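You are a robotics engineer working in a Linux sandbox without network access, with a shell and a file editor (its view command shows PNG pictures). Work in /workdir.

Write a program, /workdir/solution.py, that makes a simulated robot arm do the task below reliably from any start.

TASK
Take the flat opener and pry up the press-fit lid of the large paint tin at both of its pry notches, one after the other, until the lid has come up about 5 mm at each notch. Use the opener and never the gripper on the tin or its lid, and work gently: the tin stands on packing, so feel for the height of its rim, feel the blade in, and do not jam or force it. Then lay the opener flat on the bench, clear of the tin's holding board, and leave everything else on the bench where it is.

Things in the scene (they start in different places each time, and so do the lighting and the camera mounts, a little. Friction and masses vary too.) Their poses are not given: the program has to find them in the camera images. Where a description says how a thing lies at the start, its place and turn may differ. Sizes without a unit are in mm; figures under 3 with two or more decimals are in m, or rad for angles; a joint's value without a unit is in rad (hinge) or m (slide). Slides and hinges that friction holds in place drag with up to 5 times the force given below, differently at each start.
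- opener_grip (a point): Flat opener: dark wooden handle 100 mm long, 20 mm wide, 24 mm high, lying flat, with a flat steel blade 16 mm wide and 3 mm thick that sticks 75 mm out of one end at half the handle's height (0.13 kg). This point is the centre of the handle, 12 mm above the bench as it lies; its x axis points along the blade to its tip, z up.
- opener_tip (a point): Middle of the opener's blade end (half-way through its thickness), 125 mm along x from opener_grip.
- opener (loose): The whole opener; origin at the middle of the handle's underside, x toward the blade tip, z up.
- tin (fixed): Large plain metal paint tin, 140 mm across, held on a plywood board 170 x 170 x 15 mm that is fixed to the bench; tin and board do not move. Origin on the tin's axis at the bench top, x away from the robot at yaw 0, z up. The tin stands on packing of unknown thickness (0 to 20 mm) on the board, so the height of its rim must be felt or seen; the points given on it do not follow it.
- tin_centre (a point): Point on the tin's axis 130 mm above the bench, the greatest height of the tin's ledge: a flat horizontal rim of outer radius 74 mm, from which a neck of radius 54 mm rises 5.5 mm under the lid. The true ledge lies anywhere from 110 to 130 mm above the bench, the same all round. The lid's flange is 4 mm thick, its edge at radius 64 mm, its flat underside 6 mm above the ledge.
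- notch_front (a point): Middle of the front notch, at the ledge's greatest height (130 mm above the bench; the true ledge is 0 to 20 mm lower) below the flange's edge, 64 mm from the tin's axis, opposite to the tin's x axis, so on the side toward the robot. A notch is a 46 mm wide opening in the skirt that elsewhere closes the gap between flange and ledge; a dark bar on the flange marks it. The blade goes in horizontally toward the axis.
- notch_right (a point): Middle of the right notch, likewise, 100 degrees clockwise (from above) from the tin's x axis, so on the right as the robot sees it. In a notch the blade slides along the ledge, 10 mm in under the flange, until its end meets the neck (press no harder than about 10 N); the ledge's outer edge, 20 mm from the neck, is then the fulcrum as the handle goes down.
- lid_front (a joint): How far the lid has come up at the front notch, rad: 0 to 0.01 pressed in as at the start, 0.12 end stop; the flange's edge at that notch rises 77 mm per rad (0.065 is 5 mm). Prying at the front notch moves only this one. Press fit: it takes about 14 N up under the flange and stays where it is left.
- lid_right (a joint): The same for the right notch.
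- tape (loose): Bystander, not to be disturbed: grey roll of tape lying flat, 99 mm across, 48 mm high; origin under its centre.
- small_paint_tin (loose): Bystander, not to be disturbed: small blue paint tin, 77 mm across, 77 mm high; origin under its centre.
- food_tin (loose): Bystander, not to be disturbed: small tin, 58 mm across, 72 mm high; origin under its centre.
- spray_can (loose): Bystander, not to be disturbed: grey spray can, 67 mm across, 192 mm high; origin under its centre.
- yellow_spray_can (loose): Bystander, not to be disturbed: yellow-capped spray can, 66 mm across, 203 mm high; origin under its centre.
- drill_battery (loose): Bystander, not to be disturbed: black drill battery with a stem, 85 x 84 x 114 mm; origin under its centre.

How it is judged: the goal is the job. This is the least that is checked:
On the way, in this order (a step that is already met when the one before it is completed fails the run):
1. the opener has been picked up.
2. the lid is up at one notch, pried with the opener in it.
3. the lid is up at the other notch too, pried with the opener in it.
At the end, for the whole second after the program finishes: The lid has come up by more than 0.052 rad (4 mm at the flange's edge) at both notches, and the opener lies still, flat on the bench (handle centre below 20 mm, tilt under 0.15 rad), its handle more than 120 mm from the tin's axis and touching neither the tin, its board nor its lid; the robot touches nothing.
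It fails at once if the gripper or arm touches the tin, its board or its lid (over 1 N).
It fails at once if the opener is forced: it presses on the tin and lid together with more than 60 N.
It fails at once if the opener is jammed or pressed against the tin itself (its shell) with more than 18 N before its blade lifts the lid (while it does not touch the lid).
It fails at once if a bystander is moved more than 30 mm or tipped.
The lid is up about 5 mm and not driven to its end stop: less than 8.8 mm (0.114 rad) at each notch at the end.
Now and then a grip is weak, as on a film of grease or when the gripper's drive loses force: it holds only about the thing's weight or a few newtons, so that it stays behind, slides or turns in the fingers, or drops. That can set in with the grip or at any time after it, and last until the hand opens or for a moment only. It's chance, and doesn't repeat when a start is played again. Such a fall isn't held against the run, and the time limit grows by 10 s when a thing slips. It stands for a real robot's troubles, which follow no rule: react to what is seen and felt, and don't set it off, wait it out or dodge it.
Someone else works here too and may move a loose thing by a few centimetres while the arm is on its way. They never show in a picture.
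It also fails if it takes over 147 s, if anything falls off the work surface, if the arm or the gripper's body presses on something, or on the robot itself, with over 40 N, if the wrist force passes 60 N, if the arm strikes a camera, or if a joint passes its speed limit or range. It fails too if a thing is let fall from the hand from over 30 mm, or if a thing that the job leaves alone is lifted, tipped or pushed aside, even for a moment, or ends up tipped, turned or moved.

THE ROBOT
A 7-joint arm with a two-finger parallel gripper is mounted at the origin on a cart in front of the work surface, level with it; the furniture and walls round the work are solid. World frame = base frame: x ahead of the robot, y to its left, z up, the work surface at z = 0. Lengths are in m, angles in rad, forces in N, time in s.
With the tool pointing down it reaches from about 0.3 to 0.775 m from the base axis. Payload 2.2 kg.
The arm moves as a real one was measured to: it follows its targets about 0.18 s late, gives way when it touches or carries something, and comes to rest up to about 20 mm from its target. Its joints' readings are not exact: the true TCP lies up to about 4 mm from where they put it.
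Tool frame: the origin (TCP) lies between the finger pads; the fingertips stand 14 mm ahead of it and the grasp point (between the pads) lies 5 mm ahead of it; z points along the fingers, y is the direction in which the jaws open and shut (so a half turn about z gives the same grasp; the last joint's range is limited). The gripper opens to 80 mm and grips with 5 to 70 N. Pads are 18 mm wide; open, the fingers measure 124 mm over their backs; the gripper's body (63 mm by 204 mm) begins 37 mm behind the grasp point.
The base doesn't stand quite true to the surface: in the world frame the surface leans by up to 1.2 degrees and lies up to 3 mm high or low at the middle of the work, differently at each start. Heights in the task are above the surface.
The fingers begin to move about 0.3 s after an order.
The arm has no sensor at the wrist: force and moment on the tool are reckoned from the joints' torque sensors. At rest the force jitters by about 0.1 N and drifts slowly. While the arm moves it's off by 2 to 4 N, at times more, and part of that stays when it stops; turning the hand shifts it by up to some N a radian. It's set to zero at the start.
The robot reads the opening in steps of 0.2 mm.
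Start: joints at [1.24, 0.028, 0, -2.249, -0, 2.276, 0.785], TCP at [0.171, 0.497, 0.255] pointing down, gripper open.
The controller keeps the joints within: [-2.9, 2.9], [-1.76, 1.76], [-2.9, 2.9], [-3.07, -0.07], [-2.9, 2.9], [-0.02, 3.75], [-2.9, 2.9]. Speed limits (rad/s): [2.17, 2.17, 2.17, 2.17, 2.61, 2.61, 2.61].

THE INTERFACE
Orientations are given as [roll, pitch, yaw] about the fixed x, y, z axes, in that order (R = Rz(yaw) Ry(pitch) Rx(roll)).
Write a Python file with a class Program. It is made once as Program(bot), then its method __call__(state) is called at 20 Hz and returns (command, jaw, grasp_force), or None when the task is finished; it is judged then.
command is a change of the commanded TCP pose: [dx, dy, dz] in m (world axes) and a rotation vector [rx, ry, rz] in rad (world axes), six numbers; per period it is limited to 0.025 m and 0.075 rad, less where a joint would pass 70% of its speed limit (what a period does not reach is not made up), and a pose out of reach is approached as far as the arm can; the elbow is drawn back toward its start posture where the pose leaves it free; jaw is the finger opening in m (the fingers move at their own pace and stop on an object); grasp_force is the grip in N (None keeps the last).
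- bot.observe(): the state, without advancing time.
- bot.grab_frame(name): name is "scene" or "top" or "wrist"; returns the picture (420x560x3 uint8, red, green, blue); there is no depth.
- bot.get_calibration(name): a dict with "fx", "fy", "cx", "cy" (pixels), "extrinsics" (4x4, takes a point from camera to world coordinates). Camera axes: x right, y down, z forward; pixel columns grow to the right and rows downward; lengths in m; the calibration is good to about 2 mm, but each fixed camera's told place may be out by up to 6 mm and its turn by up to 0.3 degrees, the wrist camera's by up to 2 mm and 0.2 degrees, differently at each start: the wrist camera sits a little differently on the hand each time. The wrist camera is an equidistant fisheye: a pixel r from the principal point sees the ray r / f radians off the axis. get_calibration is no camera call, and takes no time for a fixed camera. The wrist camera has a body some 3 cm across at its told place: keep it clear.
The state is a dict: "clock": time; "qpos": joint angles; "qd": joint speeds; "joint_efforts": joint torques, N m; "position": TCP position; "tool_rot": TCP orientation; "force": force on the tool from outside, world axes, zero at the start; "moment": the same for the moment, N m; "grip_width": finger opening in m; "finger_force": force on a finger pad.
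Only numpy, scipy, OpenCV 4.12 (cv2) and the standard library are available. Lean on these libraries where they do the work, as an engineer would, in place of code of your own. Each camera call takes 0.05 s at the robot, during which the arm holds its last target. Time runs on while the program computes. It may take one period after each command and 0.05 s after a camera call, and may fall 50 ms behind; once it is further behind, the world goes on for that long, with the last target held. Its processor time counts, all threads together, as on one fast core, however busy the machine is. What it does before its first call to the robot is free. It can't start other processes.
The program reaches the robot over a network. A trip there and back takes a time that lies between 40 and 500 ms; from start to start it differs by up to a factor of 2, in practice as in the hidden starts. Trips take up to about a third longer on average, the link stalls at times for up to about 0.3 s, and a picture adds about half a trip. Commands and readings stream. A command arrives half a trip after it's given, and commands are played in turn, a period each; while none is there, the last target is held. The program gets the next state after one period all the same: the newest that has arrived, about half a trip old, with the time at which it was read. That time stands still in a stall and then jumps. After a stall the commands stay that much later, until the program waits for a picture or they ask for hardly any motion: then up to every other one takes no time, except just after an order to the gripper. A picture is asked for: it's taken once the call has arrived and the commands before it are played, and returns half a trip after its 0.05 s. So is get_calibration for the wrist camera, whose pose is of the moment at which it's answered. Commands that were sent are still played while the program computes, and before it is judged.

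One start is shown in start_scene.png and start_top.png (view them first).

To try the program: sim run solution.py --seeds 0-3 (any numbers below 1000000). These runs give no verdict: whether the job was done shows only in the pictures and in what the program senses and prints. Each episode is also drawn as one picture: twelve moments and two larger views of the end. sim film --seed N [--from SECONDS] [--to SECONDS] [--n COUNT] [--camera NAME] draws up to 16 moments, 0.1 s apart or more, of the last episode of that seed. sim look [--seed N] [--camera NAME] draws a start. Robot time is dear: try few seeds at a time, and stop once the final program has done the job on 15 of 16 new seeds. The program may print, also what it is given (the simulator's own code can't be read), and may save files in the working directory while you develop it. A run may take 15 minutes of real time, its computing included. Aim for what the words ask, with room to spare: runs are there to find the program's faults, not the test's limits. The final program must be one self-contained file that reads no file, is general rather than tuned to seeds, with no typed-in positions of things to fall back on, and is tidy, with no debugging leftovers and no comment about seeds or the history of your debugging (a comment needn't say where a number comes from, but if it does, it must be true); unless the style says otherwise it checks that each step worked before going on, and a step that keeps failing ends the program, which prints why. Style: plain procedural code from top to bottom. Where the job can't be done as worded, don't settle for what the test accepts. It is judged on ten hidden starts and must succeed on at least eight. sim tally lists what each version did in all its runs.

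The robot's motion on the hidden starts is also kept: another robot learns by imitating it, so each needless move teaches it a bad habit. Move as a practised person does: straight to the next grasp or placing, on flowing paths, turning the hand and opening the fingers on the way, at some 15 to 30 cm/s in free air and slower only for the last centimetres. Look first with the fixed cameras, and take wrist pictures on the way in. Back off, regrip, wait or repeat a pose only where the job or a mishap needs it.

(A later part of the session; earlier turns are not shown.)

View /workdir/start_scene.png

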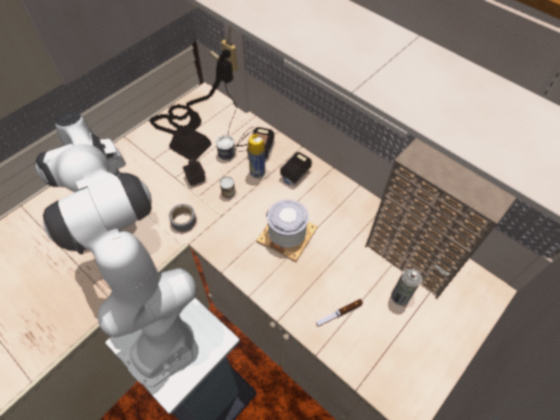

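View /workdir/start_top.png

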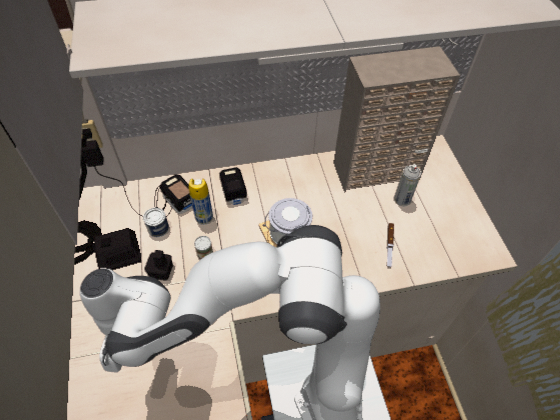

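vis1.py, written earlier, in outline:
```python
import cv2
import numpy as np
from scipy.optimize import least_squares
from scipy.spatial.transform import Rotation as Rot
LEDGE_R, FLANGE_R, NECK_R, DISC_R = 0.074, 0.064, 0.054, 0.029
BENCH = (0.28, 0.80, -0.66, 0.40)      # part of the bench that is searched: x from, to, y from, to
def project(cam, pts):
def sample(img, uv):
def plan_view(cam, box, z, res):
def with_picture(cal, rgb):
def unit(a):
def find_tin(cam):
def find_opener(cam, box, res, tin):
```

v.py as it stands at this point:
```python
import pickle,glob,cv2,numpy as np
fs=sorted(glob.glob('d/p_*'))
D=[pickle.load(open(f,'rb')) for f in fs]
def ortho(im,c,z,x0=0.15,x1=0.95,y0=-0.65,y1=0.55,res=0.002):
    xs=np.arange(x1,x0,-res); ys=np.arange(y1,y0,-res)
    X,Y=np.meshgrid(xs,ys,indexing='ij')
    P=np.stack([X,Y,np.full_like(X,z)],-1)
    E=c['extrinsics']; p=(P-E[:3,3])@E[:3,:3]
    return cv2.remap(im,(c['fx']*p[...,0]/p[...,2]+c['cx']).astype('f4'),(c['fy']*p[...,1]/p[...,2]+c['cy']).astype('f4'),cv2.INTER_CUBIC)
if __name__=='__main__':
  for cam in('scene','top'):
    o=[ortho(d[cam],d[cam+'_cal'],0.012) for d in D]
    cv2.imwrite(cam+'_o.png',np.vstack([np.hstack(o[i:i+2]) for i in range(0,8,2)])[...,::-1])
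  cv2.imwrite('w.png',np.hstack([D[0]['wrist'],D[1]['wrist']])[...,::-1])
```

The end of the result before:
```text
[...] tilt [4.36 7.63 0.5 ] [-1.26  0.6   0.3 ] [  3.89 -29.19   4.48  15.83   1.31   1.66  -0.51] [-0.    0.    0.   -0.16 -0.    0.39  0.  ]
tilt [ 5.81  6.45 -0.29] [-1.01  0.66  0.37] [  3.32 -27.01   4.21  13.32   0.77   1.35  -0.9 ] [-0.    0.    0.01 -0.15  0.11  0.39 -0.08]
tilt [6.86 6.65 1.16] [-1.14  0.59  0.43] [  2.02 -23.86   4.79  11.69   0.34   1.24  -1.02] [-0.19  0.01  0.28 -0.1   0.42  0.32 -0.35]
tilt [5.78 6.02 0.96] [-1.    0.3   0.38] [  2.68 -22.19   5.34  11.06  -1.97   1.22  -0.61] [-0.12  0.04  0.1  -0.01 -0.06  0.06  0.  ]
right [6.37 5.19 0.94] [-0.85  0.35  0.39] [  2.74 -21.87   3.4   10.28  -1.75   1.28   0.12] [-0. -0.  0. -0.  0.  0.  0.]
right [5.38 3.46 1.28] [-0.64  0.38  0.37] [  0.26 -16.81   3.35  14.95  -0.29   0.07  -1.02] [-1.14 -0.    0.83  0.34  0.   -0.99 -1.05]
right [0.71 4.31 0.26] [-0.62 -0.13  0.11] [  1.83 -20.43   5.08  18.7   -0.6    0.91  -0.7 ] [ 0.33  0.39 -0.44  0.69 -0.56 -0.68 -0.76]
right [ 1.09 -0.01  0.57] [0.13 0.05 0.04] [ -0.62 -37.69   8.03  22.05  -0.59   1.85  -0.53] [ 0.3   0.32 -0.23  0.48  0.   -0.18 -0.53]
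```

```bash
cd /workdir; cat > t7.py <<'E'
import pickle
from vis1 import *
log,pics,info=pickle.load(open('d/e_0.623.pkl','rb'))
log2,pics2,info2=pickle.load(open('d/e_0.659.pkl','rb'))
f=lambda im,a,b,c,d,k:cv2.resize(im[a:b,c:d],None,fx=k,fy=k,interpolation=cv2.INTER_CUBIC)
r=np.hstack([f(pics[0]['im'],160,350,205,285,5),f(pics[3]['im'],220,410,185,285,5),f(pics2[4]['im'],220,410,190,290,5)])
cv2.imwrite('z.png',(255*(r/255.)**.6).astype('u1')[...,::-1])
E
python3 t7.py
```

View /workdir/z.png

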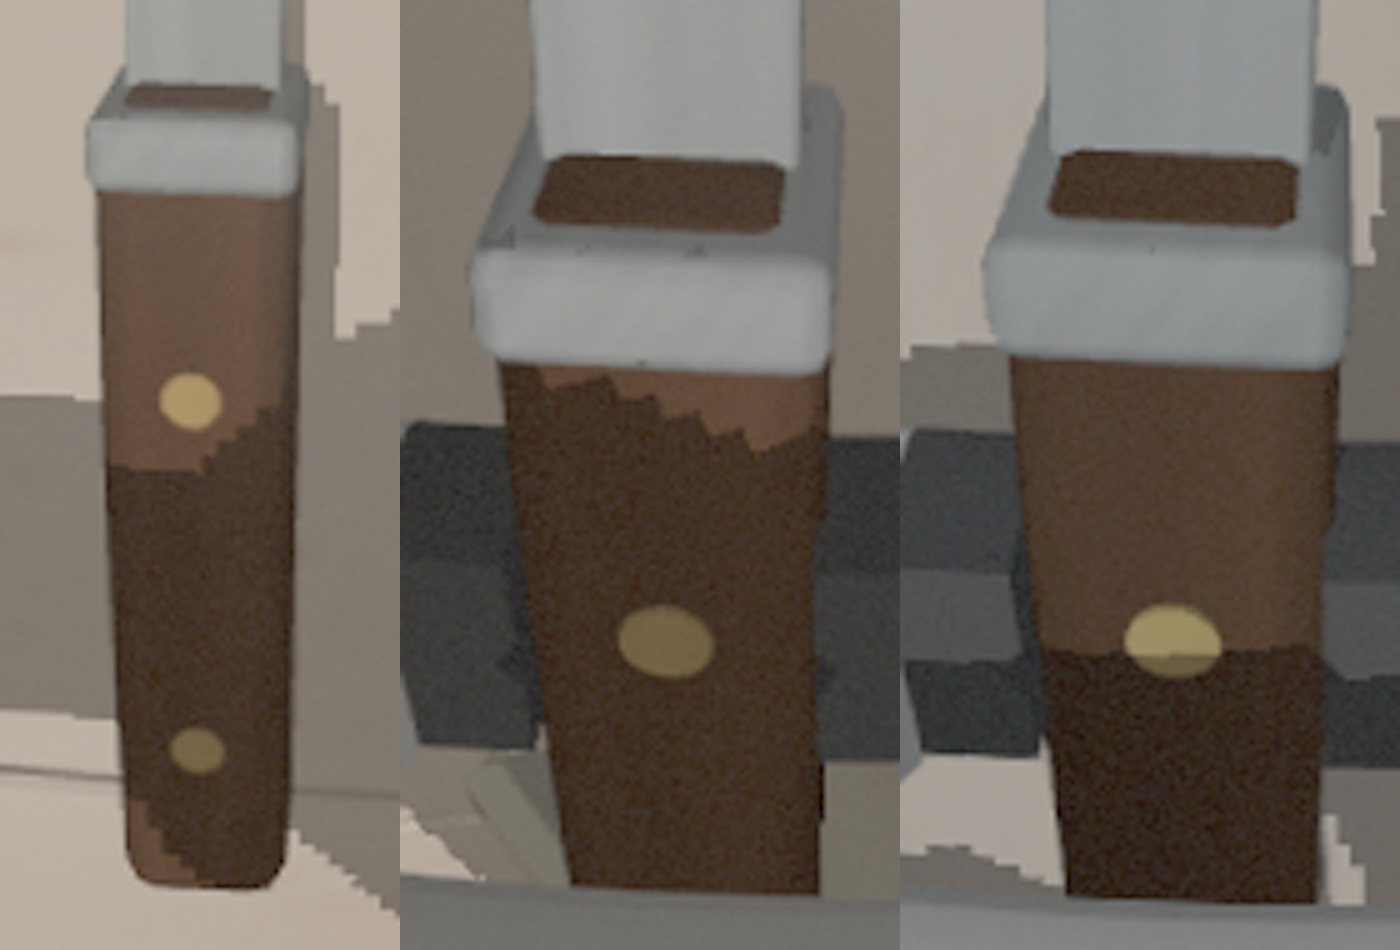

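```bash
cd /workdir; cat > vis2.py <<'E'
from vis1 import *
BLUE, BRIGHT = np.array([-0.6, -0.4, 1.0]), np.full(3, 1 / 3)

def line(a, b, n, side, look):
    pts = np.linspace(a, b, n) / 1000
    along = np.subtract(b, a) / np.linalg.norm(np.subtract(b, a))
    return np.hstack([pts, np.tile([*along, *side, *look], (n, 1))])

def ring(centre, r, angles, look):
    return np.hstack([centre + r * unit(angles), unit(angles + np.pi / 2), -unit(angles), np.tile(look, (len(angles), 1))])

def opener_edges(k=(43.5,12.5,20,-25,12.2,-48.5,11,8)):
    turn = np.arange(10) * np.pi / 5
    return np.vstack([
        line((54, k[7], 1.5), (122, k[7], 1.5), 20, (0, -1, 0), BLUE), line((54, -k[7], 1.5), (122, -k[7], 1.5), 20, (0, 1, 0), BLUE),
        line((125, -6, 1.5), (125, 6, 1.5), 8, (-1, 0, 0), BLUE), line((50, -5, 1.5), (50, 5, 1.5), 8, (1, 0, 0), BRIGHT),
        line((k[0], -7, k[1]), (k[0], 7, k[1]), 8, (1, 0, 0), BRIGHT), line((k[5], -5, k[6]), (k[5], 5, k[6]), 6, (-1, 0, 0), BRIGHT),
        ring((k[2]/1e3, 0, k[4]/1e3), 0.003, turn, BRIGHT), ring((k[3]/1e3, 0, k[4]/1e3), 0.003, turn, BRIGHT)])

def moved(edges, R, t):
    return np.hstack([edges[:, :3] @ R.T + t, edges[:, 3:6] @ R.T, edges[:, 6:9] @ R.T, edges[:, 9:]])

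def seek(cam, e, reach):
    uv = project(cam, e[:, :3])
    n = (project(cam, e[:, :3] + 1e-4 * e[:, 3:6]) - uv)[:, ::-1] * [1, -1]
    n *= np.sign((n * (project(cam, e[:, :3] + 1e-4 * e[:, 6:9]) - uv)).sum(1))[:, None] / np.linalg.norm(n, axis=1)[:, None]
    s = np.arange(-reach - 2, reach + 2.1, 0.5)
    px = uv[:, None] + s[:, None] * n[:, None]
    prof = sample(cam["log"], px)
    step = prof[:, 6:] - prof[:, :-6]
    resp = np.maximum(np.einsum("nsc,nc->ns", step, e[:, 9:]), 0) + 0.15 * np.abs(step.mean(-1))
    resp *= ((px > 1) & (px < (558, 385))).all(-1)[:, 3:-3]
    s = s[3:-3]
    top = s[(resp * (1 - 0.4 * (s / reach) ** 2)).argmax(1)]
    w = np.maximum(resp - 0.5 * resp.max(1)[:, None], 0) * (np.abs(s - top[:, None]) <= 2) + 1e-9*(s==top[:,None])
    return uv + n * ((w * s).sum(1) / w.sum(1))[:, None], n, np.clip(resp.max(1) / 0.15 - 0.2, 0, 1)

def fit_edges(cam, model, guess, sigma, reaches):
    p = np.array(guess, float)
    for reach in reaches:
        at, n, w = seek(cam, model(p), reach)
        miss = lambda q: ((project(cam, model(q)[:, :3]) - at) * n).sum(1)
        soft = 0.12 * reach
        def cost(q):
            r = miss(q) / soft
            return np.r_[w * np.sign(r) * np.sqrt(np.log1p(r * r)), (q - guess) / sigma]
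        p = least_squares(cost, p, x_scale=sigma, max_nfev=10, xtol=1e-3, ftol=1e-3).x
    return p, (w > 0.3) & (np.abs(miss(p)) < 1.5), miss(p), at,w
E
cat > t8.py <<'E'
import pickle,time
from vis2 import *
np.set_printoptions(precision=4,suppress=True,linewidth=200)
out=[]
for f in ('d/e_0.623.pkl','d/e_0.659.pkl'):
  log,pics,info=pickle.load(open(f,'rb'))
  cam=with_picture(dict(pics[0]['cal'],fisheye=True),pics[0]['im'])
  o=info['op']; o=find_opener(cam,(o[3]-.16,o[3]+.16,o[4]-.16,o[4]+.16),0.002,np.zeros(3))[0]; print(np.array(o))
  m=lambda p:moved(opener_edges(),Rot.from_euler('z',p[3]).as_matrix(),p[:3])
  t=time.time();p,ok,r,at,w=fit_edges(cam,m,[o[3],o[4],.012,o[5]],np.array([.01,.01,.008,.1]),(16,8,4));print(p,ok.mean(),time.time()-t);print(np.round(r,1))
  im=pics[0]['im'].copy()
  for a,k in zip(at,ok): cv2.circle(im,tuple(np.round(a).astype(int)),1,(0,255,0) if k else (255,0,0),-1)
  out.append(im[:,130:380])
  for pc in pics[2:]:
    st=pc['st2'];T=np.eye(4);T[:3,:3]=Rot.from_euler('xyz',st['tool_rot']).as_matrix();T[:3,3]=st['position']
    cam=with_picture(dict(pc['cal'],fisheye=True,extrinsics=np.diag([1,-1,-1,1])@np.linalg.inv(T)@pc['cal']['extrinsics']),pc['im'])
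    m=lambda p:moved(opener_edges(),Rot.from_euler('yz',[-p[4],p[3]]).as_matrix(),p[:3])
    p,ok,r,at,w=fit_edges(cam,m,[-.023,0,-.006,0,0],np.array([.005,.002,.004,.02,.05]),(16,8,4));print(pc['name'],p,ok.mean());print(np.round(r*(w>.3),1))
    im=pc['im'].copy()
    for a,k in zip(at,ok): cv2.circle(im,tuple(np.round(a).astype(int)),1,(0,255,0) if k else (255,0,0),-1)
    out.append(im[:,130:380])
cv2.imwrite('z.png',np.vstack([np.hstack(out[:5]),np.hstack(out[5:])])[...,::-1])
E
python3 t8.py
```

View /workdir/z.png

```text
[ 1.6226  0.9448  0.6778  0.5903 -0.2615 -1.5866]
[ 0.5903 -0.2684  0.0121 -1.5822] 0.9111111111111111 0.02684187889099121
[-0.5 -0.4 -0.4 -0.3 -0.2 -0.3 -0.2 -0.1 -0.2 -0.1 -0.2 -0.2 -0.  -0.2  0.   0.   0.1 -0.1  0.   0.2  0.1 -0.1 -0.1  0.1  0.1  0.   0.  -0.1 -0.2 -0.2 -0.1 -0.1 -0.1 -0.1 -0.2 -0.1 -0.1 -0.  -0.1
  0.2  0.9  1.   0.8  0.9  0.9  0.7  0.7  0.9  0.1  0.2  0.1  0.2  0.1  0.2  0.2  0.1  3.   2.8  2.8  2.8  2.9  2.7  2.9  2.7  1.   1.   1.1  1.2  0.9  1.  -0.4 -0.   0.3  0.6  0.5  0.6  0.2  0.1
 -0.2 -0.4  0.6  0.7  0.2 -0.1  0.1 -0.  -0.   0.1  0.3  0.5]
held [-0.0192  0.0013 -0.009  -0.0267 -0.006 ] 0.6222222222222222
[-0.2 -0.3 -0.2 -0.1 -0.1 -0.2 -0.3 -0.2 -0.2  0.   0.1  0.   0.   0.1  0.1 -0.   0.2 -0.   0.3  0.  -0.6 -0.1 -0.1 -0.1 -0.2 -0.3 -0.2 -0.1 -0.1 -0.  -0.2 -0.1 -0.   0.1  0.   0.3  0.   0.   0.1
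  0.   0.   0.   0.   0.   0.   0.   0.   0.   0.1  0.  -0.  -0.1 -0.2 -0.2 -0.2 -0.1  3.2  3.8  4.1  4.   3.4  3.5  3.5  3.6  0.   0.   0.   0.   0.   0.   0.6  0.7  0.4  0.4  0.4  0.3  0.3  0.
  0.1  0.3  0.   0.   0.   0.   0.   0.   0.   0.   0.   0. ]
front [-0.0191  0.0013 -0.009  -0.0285  0.0024] 0.5555555555555556
[-0.4 -0.3 -0.5 -0.2 -0.1 -0.  -0.1  0.1 -0.1  0.   0.1  0.2 -0.   0.   0.1  3.3 -0.  -0.1 -0.   0.  -0.9 -0.3 -0.3  0.1  0.2  0.1 -0.  -0.   0.1  0.   0.1  0.  -0.5  0.  -0.6 -0.  -0.  -1.2 -0.
  0.   0.   0.   0.   0.   0.   0.   0.   0.   0.1  0.2  0.  -0.  -0.1 -0.4 -0.2 -0.1  3.4  3.5  3.5  3.4  3.2  3.3  3.2  3.6  0.   0.   0.   0.   0.   0.   1.   0.9  0.6  0.4  0.4  0.3  0.2 -0.2
  0.   0.5  0.   0.   0.   0.   0.   0.   0.   0.   0.   0. ]
tilt [-0.0191  0.0014 -0.0089 -0.0296 -0.0003] 0.45555555555555555
[-0.3 -0.3 -0.1 -0.2 -0.2 -0.   0.1  0.1 -0.1 -0.2  0.6 -0.  -0.   0.   0.   0.   0.   0.   0.   0.  -0.   0.   0.1  0.2 -0.4 -0.1 -0.1 -0.6 -0.6 -0.7 -0.9  0.  -0.  -0.   0.   0.   0.   0.1  0.1
  0.   0.   0.   0.   0.   0.   0.   0.   0.   0.1 -0.1  0.1 -0.1  0.  -0.1 -0.3 -0.1  3.   3.1  3.1  3.1  3.   3.   3.   3.2  0.   0.   0.   0.   0.   0.   1.   0.7  0.4  0.2  0.3  0.2  0.2 -0.1
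  0.   0.6  0.   0.   0.   0.   0.   0.   0.   0.   0.   0. ]
right [-0.0168  0.0013 -0.009  -0.0323  0.0781] 0.34444444444444444
[-2.6 -2.7 -2.9 -3.9 -0.  -0.  -4.2 -4.6 -0.  -0.  -0.  -0.  -0.  -0.  -0.  -4.8 -0.  -0.   0.   0.  -1.1 -0.3 -0.3  0.5  0.  -0.   0.   0.   0.   0.   0.   0.   0.  -0.  -0.1 -0.  -0.  -0.   0.
  0.   0.   0.   0.   0.   0.   0.   0.   0.   0.   0.1 -0.1  0.  -0.2  0.  -0.2 -0.1  0.1  0.1  0.1 -0.   0.  -0.   0.1  0.5  0.   0.   0.   0.   0.   0.   1.4  1.2  0.3 -0.   0.1  0.3  0.1 -0.1
  0.2  1.   0.   0.   0.   0.   0.   0.   0.   0.   0.   0. ]
[ 1.231   0.8724  0.3586  0.4668 -0.2278 -0.9442]
[ 0.4706 -0.233   0.0118 -0.9441] 0.9111111111111111 0.014174699783325195
[-0.2 -0.1 -0.1  0.2 -0.3 -0.2 -0.2 -0.2 -0.1 -0.2 -0.2 -0.1 -0.1 -0.2 -0.3 -0.2 -0.1 -0.1 -0.2 -0.2 -0.1  0.1  0.3  0.  -0.2  0.2  0.  -0.1  0.4  0.1 -0.5 -0.2 -0.3 -0.2 -0.3 -0.3 -0.2 -0.1 -0.
 -0.1 -0.1 -0.2 -0.2 -0.1 -0.   0.1 -0.1 -0.2 -0.2 -0.2 -0.1 -0.1 -0.3 -0.3 -0.2 -0.4  2.3  2.3  2.3  2.3  2.5  2.2  2.3  2.5 -0.1  0.   0.  -0.  -0.1  0.1  0.9  0.7  0.3  0.3  0.2 -0.   0.1  0.2
  0.3  0.4  0.5  0.4  0.1  0.3  0.3  0.3  0.4  0.1  0.1  0.2]
held [-0.0189 -0.0007 -0.0086 -0.0342 -0.0134] 0.6111111111111112
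[ 1.  -0.2 -0.2 -0.2 -0.2 -0.   0.1 -0.2  0.5 -0.  -0.2 -0.1 -0.1  0.1 -0.  -0.1  0.  -0.1  0.2  0.  -0.   0.  -0.1 -0.  -0.1 -0.   0.  -0.   0.   0.1 -0.   0.3  0.2 -0.2 -0.1 -0.2 -0.   0.  -0.1
  0.   0.   0.   0.   0.   0.   0.   0.   0.   0.   0.  -0.  -0.   0.  -0.2 -0.  -0.2  3.6  3.8  3.6  3.7  3.7  3.5  3.8  3.7  0.   0.   0.   0.   0.   0.   1.1  0.8  0.1  0.3  0.3  0.3  0.  -0.
  0.3  0.8  0.   0.   0.   0.   0.   0.   0.   0.   0.   0. ]
front [-0.0207 -0.0003 -0.0109 -0.0373  0.0124] 0.5444444444444444
[ 1.3  0.1  0.1 -0.   0.  -0.1 -0.2  0.  -0.   0.1 -0.  -0.  -0.1 -0.2 -0.  -0.1  0.   0.   4.3  0.  -0.   0.2  0.1  0.2 -0.1 -0.1 -0.1 -0.1  0.2  0.3 -1.1 -0.   0.1 -0.  -0.1 -0.6 -1.  -1.2 -0.8
 -0.   0.   0.   0.   0.   0.   0.   0.   0.  -3.5 -3.9 -3.7 -3.9 -3.7 -3.8 -3.9 -3.7  0.1  0.  -0.   0.   0.2  0.2  0.1  0.4  0.   0.   0.   0.   0.   0.   2.1  1.7  0.8  0.2  0.1  0.  -0.1  0.1
  0.9  1.7  0.   0.   0.   0.   0.   0.   0.   0.   0.   0. ]
tilt [-0.0204 -0.0003 -0.0107 -0.0374  0.0145] 0.4888888888888889
[ 1.1  0.1 -0.  -0.   0.  -0.1 -0.2 -0.1 -0.4 -0.2 -0.2 -0.  -0.  -0.  -0.  -0.  -0.  -0.   0.   0.  -0.7  0.1  0.3  0.1 -0.1 -0.1 -0.1 -1.1 -0.7 -0.9 -1.  -0.  -1.2 -1.1 -0.  -0.  -0.   0.2  0.2
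  0.   0.   0.   0.   0.   0.   0.   0.   0.  -3.1 -3.  -3.  -3.1 -3.2 -3.1 -3.2 -3.1  0.1  0.   0.   0.2  0.2  0.1  0.1  0.4  0.   0.   0.   0.   0.   0.   1.4  1.3  0.6  0.9 -0.   0.2  0.2  0.1
  0.3  0.9  0.   0.   0.   0.   0.   0.   0.   0.   0.   0. ]
right [-0.0206 -0.0002 -0.0109 -0.0363  0.0095] 0.4888888888888889
[ 1.   0.  -0.1 -0.1 -0.1 -0.3  0.   0.1 -0.3 -0.1  0.   0.   2.6  0.   0.   0.   0.   0.   0.  -0.  -0.6  0.1 -0.1 -0.   0.  -0.1  0.2 -0.1 -0.1 -0.   0.2 -0.6 -0.5 -0.  -0.7 -0.8 -0.9 -0.  -0.
 -0.   0.   0.   0.   0.   0.   0.   0.   0.  -3.5 -3.5 -3.4 -3.5 -3.4 -3.4 -3.5 -3.5  0.1  0.   0.1  0.2  0.3  0.1 -0.   0.1  0.   0.   0.   0.   0.   0.   2.1  1.5  0.6  0.5  0.2  0.1 -0.   0.1
  0.7  1.7  0.   0.   0.   0.   0.   0.   0.   0.   0.   0. ]
```

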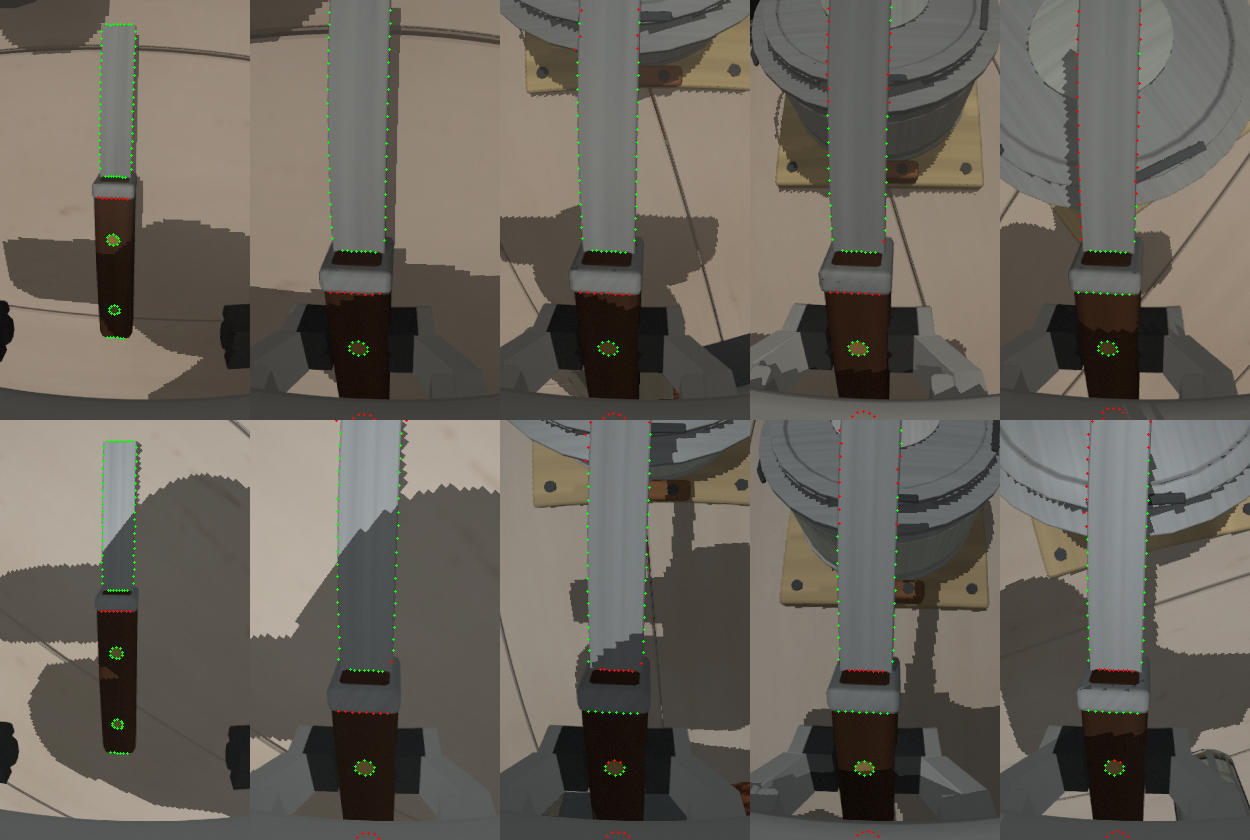

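```bash
cd /workdir; cat > t9.py <<'E'
import pickle,time
from vis2 import *
np.set_printoptions(precision=4,suppress=True,linewidth=200)
K0=np.array((42,12.5,20,-25,12.2,-48.5,11,8.));obs=[]
for f in ('d/e_0.623.pkl','d/e_0.659.pkl'):
  log,pics,info=pickle.load(open(f,'rb'))
  for pc in pics[:3]:
    cam=with_picture(dict(pc['cal'],fisheye=True),pc['im'])
    if pc['name']=='hover':
        o=info['op']; o=find_opener(cam,(o[3]-.16,o[3]+.16,o[4]-.16,o[4]+.16),0.002,np.zeros(3))[0]; p=[o[3],o[4],.012,o[5]]
    m=lambda p:moved(opener_edges(K0),Rot.from_euler('z',p[3]).as_matrix(),p[:3])
    p,ok,r,at,w=fit_edges(cam,m,p,np.array([.01,.01,.008,.1]),(16,8,4))
    obs.append((cam,np.r_[p,0],*seek(cam,m(p),4)))
def cost(x):
    k=x[:8];r=[(k-K0)*.05]
    for i,(cam,p,at,n,w) in enumerate(obs):
        q=x[8+5*i:13+5*i]/1e3
        r.append(w*((project(cam,moved(opener_edges(k),Rot.from_euler('yz',[q[4],q[3]]).as_matrix(),q[:3])[:,:3])-at)*n).sum(1)); r.append([q[4]*30])
    return np.concatenate(r)
s=least_squares(cost,np.r_[K0,np.concatenate([o[1]*1e3 for o in obs])],loss='cauchy',f_scale=.4);print(s.x[:8],s.x[8:].reshape(-1,5),np.median(abs(s.fun)))
E
python3 t9.py
cat > t10.py <<'E'
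from v import *
from vis1 import *
import time
from scipy import ndimage
Q=D+[pickle.load(open('d/q_%s.pkl'%l.split()[-1],'rb')) for l in open('seeds.txt') if l.startswith('seed')]
pickle.dump(Q,open('d/all.pkl','wb'))
out=[]
for d in Q:
    t=time.time()
    cams=[with_picture(d[c+'_cal'],d[c]) for c in('scene','top')]
    x,y,z=np.meshgrid(np.arange(.22,.9,.005),np.arange(-.7,.35,.005),np.arange(0.0,.16,.03),indexing='ij')
    G=np.stack([x,y,z],-1).reshape(x.shape[0],-1,3)
    occ=1
    for cam in cams:
        bench=np.percentile(plan_view(cam,(.35,.7,-.6,.2),0,.01)[0].reshape(-1,3),65,axis=0)
        dd=cv2.GaussianBlur(cam['log'],(0,0),.7)-bench.astype('f4')
        odd=np.maximum(-dd.mean(-1)/.5,np.abs(dd[...,0]-dd[...,2])/.16)
        occ=np.minimum(occ,sample(odd,project(cam,G)).reshape(x.shape))
    m=(np.clip(occ,0,1).mean(-1)>.85)&(occ[...,0]>.8)
    im=ortho(d['scene'],d['scene_cal'],0,.22,.9,-.7,.35,.005)[:136,:210].copy()
    mm=m[::-1,::-1][:136,:210];im[mm]=im[mm]//2+np.array([0,0,127],'u1')
    out.append(cv2.resize(im,None,fx=1.6,fy=1.6))
print(time.time()-t)
cv2.imwrite('z.png',np.vstack([np.hstack(out[i:i+4]) for i in range(0,32,4)])[...,::-1])
E
python3 t10.py
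```

View /workdir/z.png

```text
[ 41.8221  11.8142  21.1655 -21.2294  13.5858 -46.4707   8.0454   7.9345] [[  589.8611  -268.8261    15.7295 -1578.5304    29.026 ]
 [  590.4694  -266.4451    12.141  -1579.1632    -6.2519]
 [  588.9986  -266.5186    12.2837 -1572.8815    -5.5955]
 [  470.4974  -233.6391    15.7639  -938.9324    46.2802]
 [  471.0148  -231.6477    12.165   -944.1331     3.1079]
 [  466.7373  -234.9998    12.2607  -952.4693     7.0025]] 0.06363577050576513
0.019237279891967773
```

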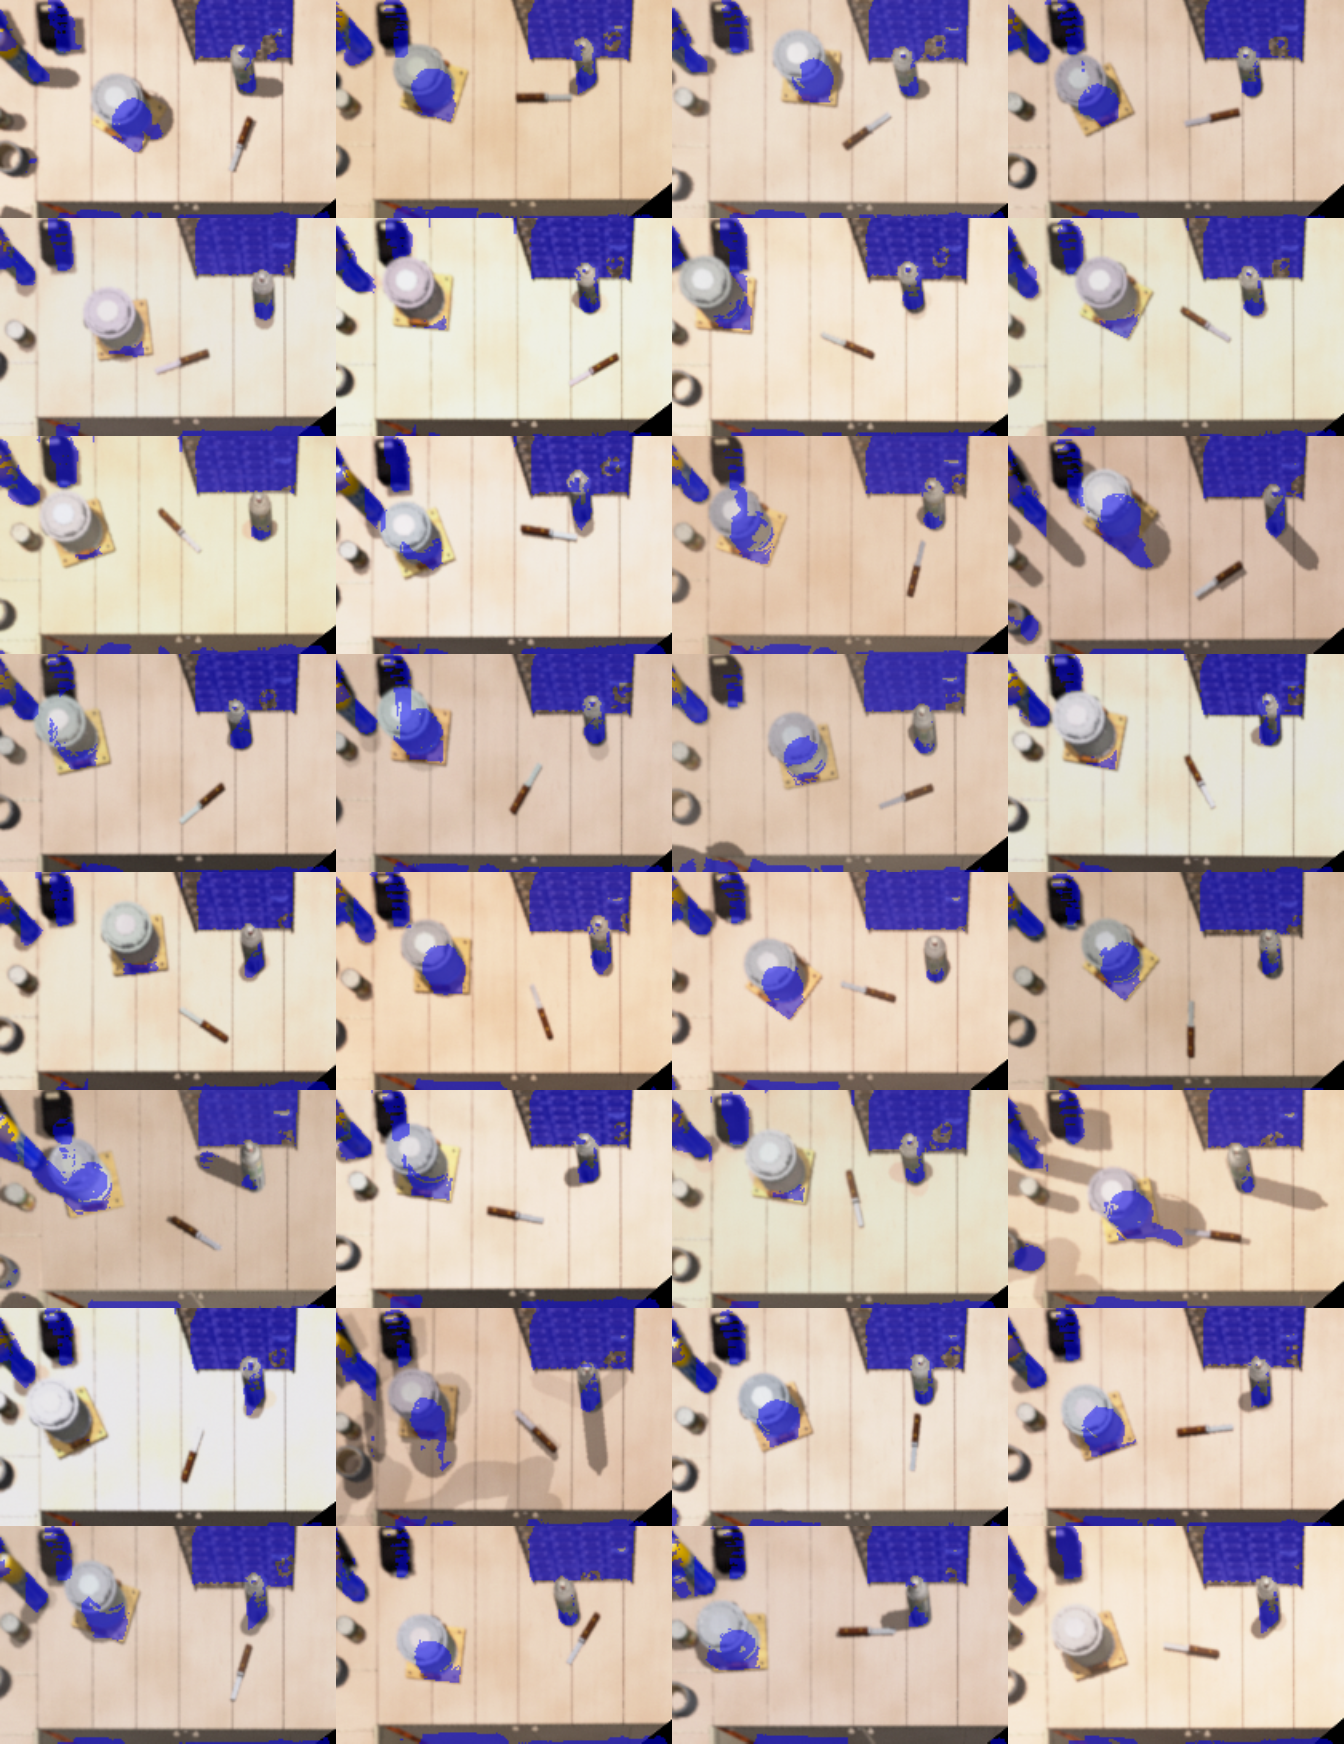

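```bash
cd /workdir; sed -i 's|r.append(\[q\[4\]\*30\])|r.append([q[4]*30]); q0=x[8+5*(i//3*3):]/1e3; r.append([(q[4]-q0[4])*3000,(q[2]-q0[2])*6000])|; s|,loss=.cauchy.,f_scale=.4||' t9.py; sed -i 's|obs.append((cam,np.r_\[p,0\],\*seek(cam,m(p),4)))|a,n,w=seek(cam,m(p),4); obs.append((cam,np.r_[p,0],a,n,w*(abs(r)<2.5)))|' t9.py; python3 t9.py
cat > t10.py <<'E'
from v import *
from vis1 import *
import time
from scipy import ndimage
Q=pickle.load(open('d/all.pkl','rb'))
out=[]
for d in Q:
    t=time.time()
    cams=[with_picture(d[c+'_cal'],d[c]) for c in('scene','top')]
    x,y=np.meshgrid(np.arange(.28,.8,.005),np.arange(-.66,.4,.005),indexing='ij')
    G=np.stack([x,y,0*x],-1); score=1
    for cam in cams:
        v=G-cam['extrinsics'][:3,3]; s=unit(np.arctan2(v[...,1],v[...,0])+np.pi/2)
        bench=np.percentile(plan_view(cam,(.35,.7,-.6,.2),0,.01)[0].reshape(-1,3),65,axis=0).astype('f4')
        for sg in(1,-1):
            acc=0
            for z in (0.01,.035,.06,.085,.11):
                a,b=(sample(cam['log'],project(cam,G+sg*r*s+[0,0,z])) for r in (.027,.040))
                acc=acc+np.clip((np.abs(a-bench).max(-1)-np.abs(b-bench).max(-1))/.4,0,1)/5
            score=score*(acc+.05)
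    score=score**.25
    im=ortho(d['scene'],d['scene_cal'],0,.22,.9,-.7,.35,.003)[:226,:350].copy()
    res=[]
    for k in range(3):
        i=np.unravel_index(score.argmax(),score.shape);c=G[i];res.append(np.round([c[0],c[1],score[i]],2).tolist())
        cv2.circle(im,(int((.35-c[1])/.003),int((.9-c[0])/.003)),11,[(255,0,0),(0,200,0),(0,0,255)][k],1)
        score[np.linalg.norm(G-c,axis=-1)<.08]=0
    print(res);out.append(im)
print(time.time()-t)
cv2.imwrite('z.png',np.vstack([np.hstack(out[i:i+4]) for i in range(0,32,4)])[...,::-1])
E
python3 t10.py
```

View /workdir/z.png

```text
[ 42.2886  12.4772  20.6451 -23.8661  12.7438 -51.7407   6.1357   7.9075] [[  590.1857  -268.4902    12.9256 -1582.2317    -3.437 ]
 [  590.4592  -266.7666    12.9012 -1579.8003    -3.4302]
 [  589.004   -266.7898    12.9117 -1573.469     -3.432 ]
 [  470.5751  -233.144     12.7381  -943.0602     9.5187]
 [  471.1062  -231.7663    12.7469  -944.2086     9.5086]
 [  466.9424  -235.1078    12.725   -956.0808     9.521 ]] 0.08131432068950756
[[0.66, 0.23, 1.03], [0.63, -0.42, 0.95], [0.76, 0.15, 0.87]]
[[0.65, -0.43, 0.99], [0.75, 0.27, 0.8], [0.79, -0.26, 0.75]]
[[0.63, -0.39, 0.95], [0.7, 0.28, 0.93], [0.75, 0.15, 0.75]]
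[[0.62, -0.41, 1.01], [0.73, 0.25, 0.9], [0.75, 0.15, 0.73]]
[[0.61, -0.47, 1.05], [0.72, 0.27, 0.95], [0.52, 0.26, 0.71]]
[[0.69, 0.27, 1.03], [0.62, -0.44, 1.02], [0.72, -0.54, 0.73]]
[[0.67, 0.4, 1.01], [0.64, -0.4, 0.97], [0.73, -0.54, 0.74]]
[[0.62, -0.42, 1.03], [0.68, 0.28, 1.0], [0.73, 0.34, 0.78]]
[[0.59, -0.47, 1.05], [0.7, 0.26, 0.98], [0.76, 0.14, 0.68]]
[[0.66, 0.22, 1.05], [0.66, -0.41, 0.94], [0.73, -0.54, 0.78]]
[[0.71, 0.26, 0.96], [0.63, -0.47, 0.95], [0.75, 0.15, 0.66]]
[[0.66, 0.27, 1.05], [0.62, -0.48, 0.99], [0.76, 0.15, 0.74]]
[[0.63, -0.4, 1.05], [0.72, 0.26, 0.94], [0.73, -0.54, 0.73]]
[[0.68, 0.25, 1.05], [0.65, -0.46, 0.89], [0.74, -0.54, 0.7]]
[[0.62, -0.44, 0.96], [0.7, 0.26, 0.95], [0.74, -0.53, 0.62]]
[[0.71, 0.25, 1.04], [0.65, -0.47, 0.81], [0.79, -0.27, 0.77]]
[[0.6, -0.45, 1.05], [0.71, 0.25, 1.0], [0.74, 0.15, 0.8]]
[[0.62, -0.48, 1.01], [0.73, 0.25, 0.83], [0.74, 0.15, 0.71]]
[[0.59, -0.48, 1.04], [0.73, 0.26, 0.86], [0.78, 0.16, 0.65]]
[[0.62, -0.47, 1.04], [0.72, 0.28, 0.83], [0.76, 0.16, 0.69]]
[[0.67, 0.24, 0.95], [0.61, -0.44, 0.77], [0.76, 0.15, 0.72]]
[[0.63, -0.44, 1.04], [0.72, 0.27, 0.99], [0.74, -0.54, 0.73]]
[[0.63, -0.4, 1.0], [0.7, 0.26, 0.93], [0.74, 0.14, 0.7]]
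[[0.67, 0.27, 0.99], [0.6, -0.39, 0.91], [0.76, 0.15, 0.75]]
[[0.63, -0.44, 0.94], [0.7, 0.27, 0.93], [0.78, -0.26, 0.81]]
[[0.69, 0.25, 1.02], [0.62, -0.44, 1.0], [0.78, -0.27, 0.69]]
[[0.66, 0.24, 1.05], [0.62, -0.43, 1.02], [0.76, 0.16, 0.75]]
[[0.62, -0.44, 1.05], [0.67, 0.25, 1.05], [0.76, 0.15, 0.78]]
[[0.67, 0.23, 1.04], [0.64, -0.45, 1.0], [0.73, 0.29, 0.68]]
[[0.62, -0.37, 1.05], [0.7, 0.29, 0.9], [0.78, 0.3, 0.76]]
[[0.61, -0.43, 1.04], [0.71, 0.24, 1.0], [0.78, 0.3, 0.73]]
[[0.62, -0.46, 1.05], [0.69, 0.29, 0.9], [0.56, 0.33, 0.7]]
0.06184530258178711
```

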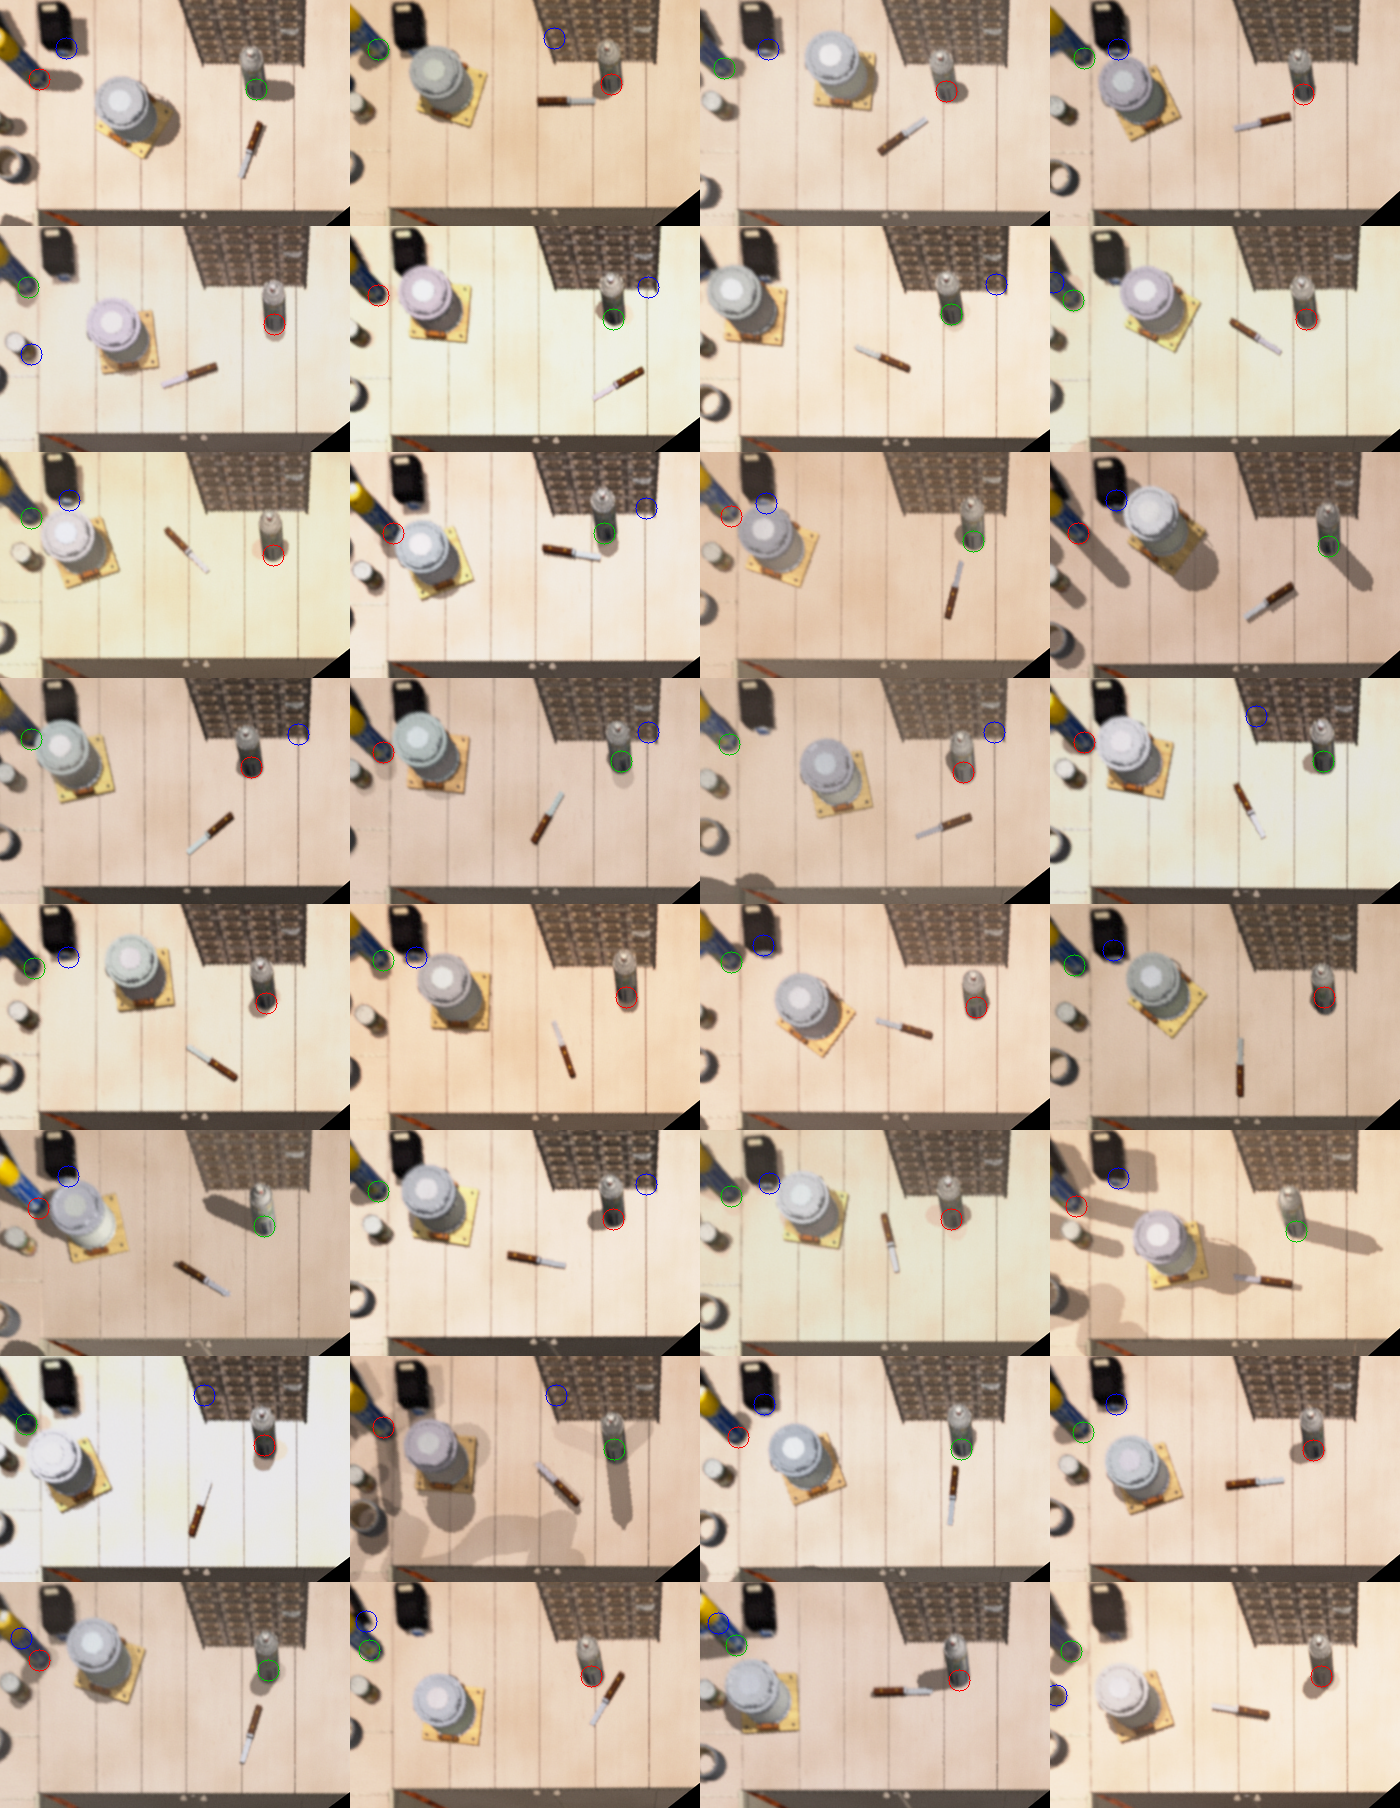

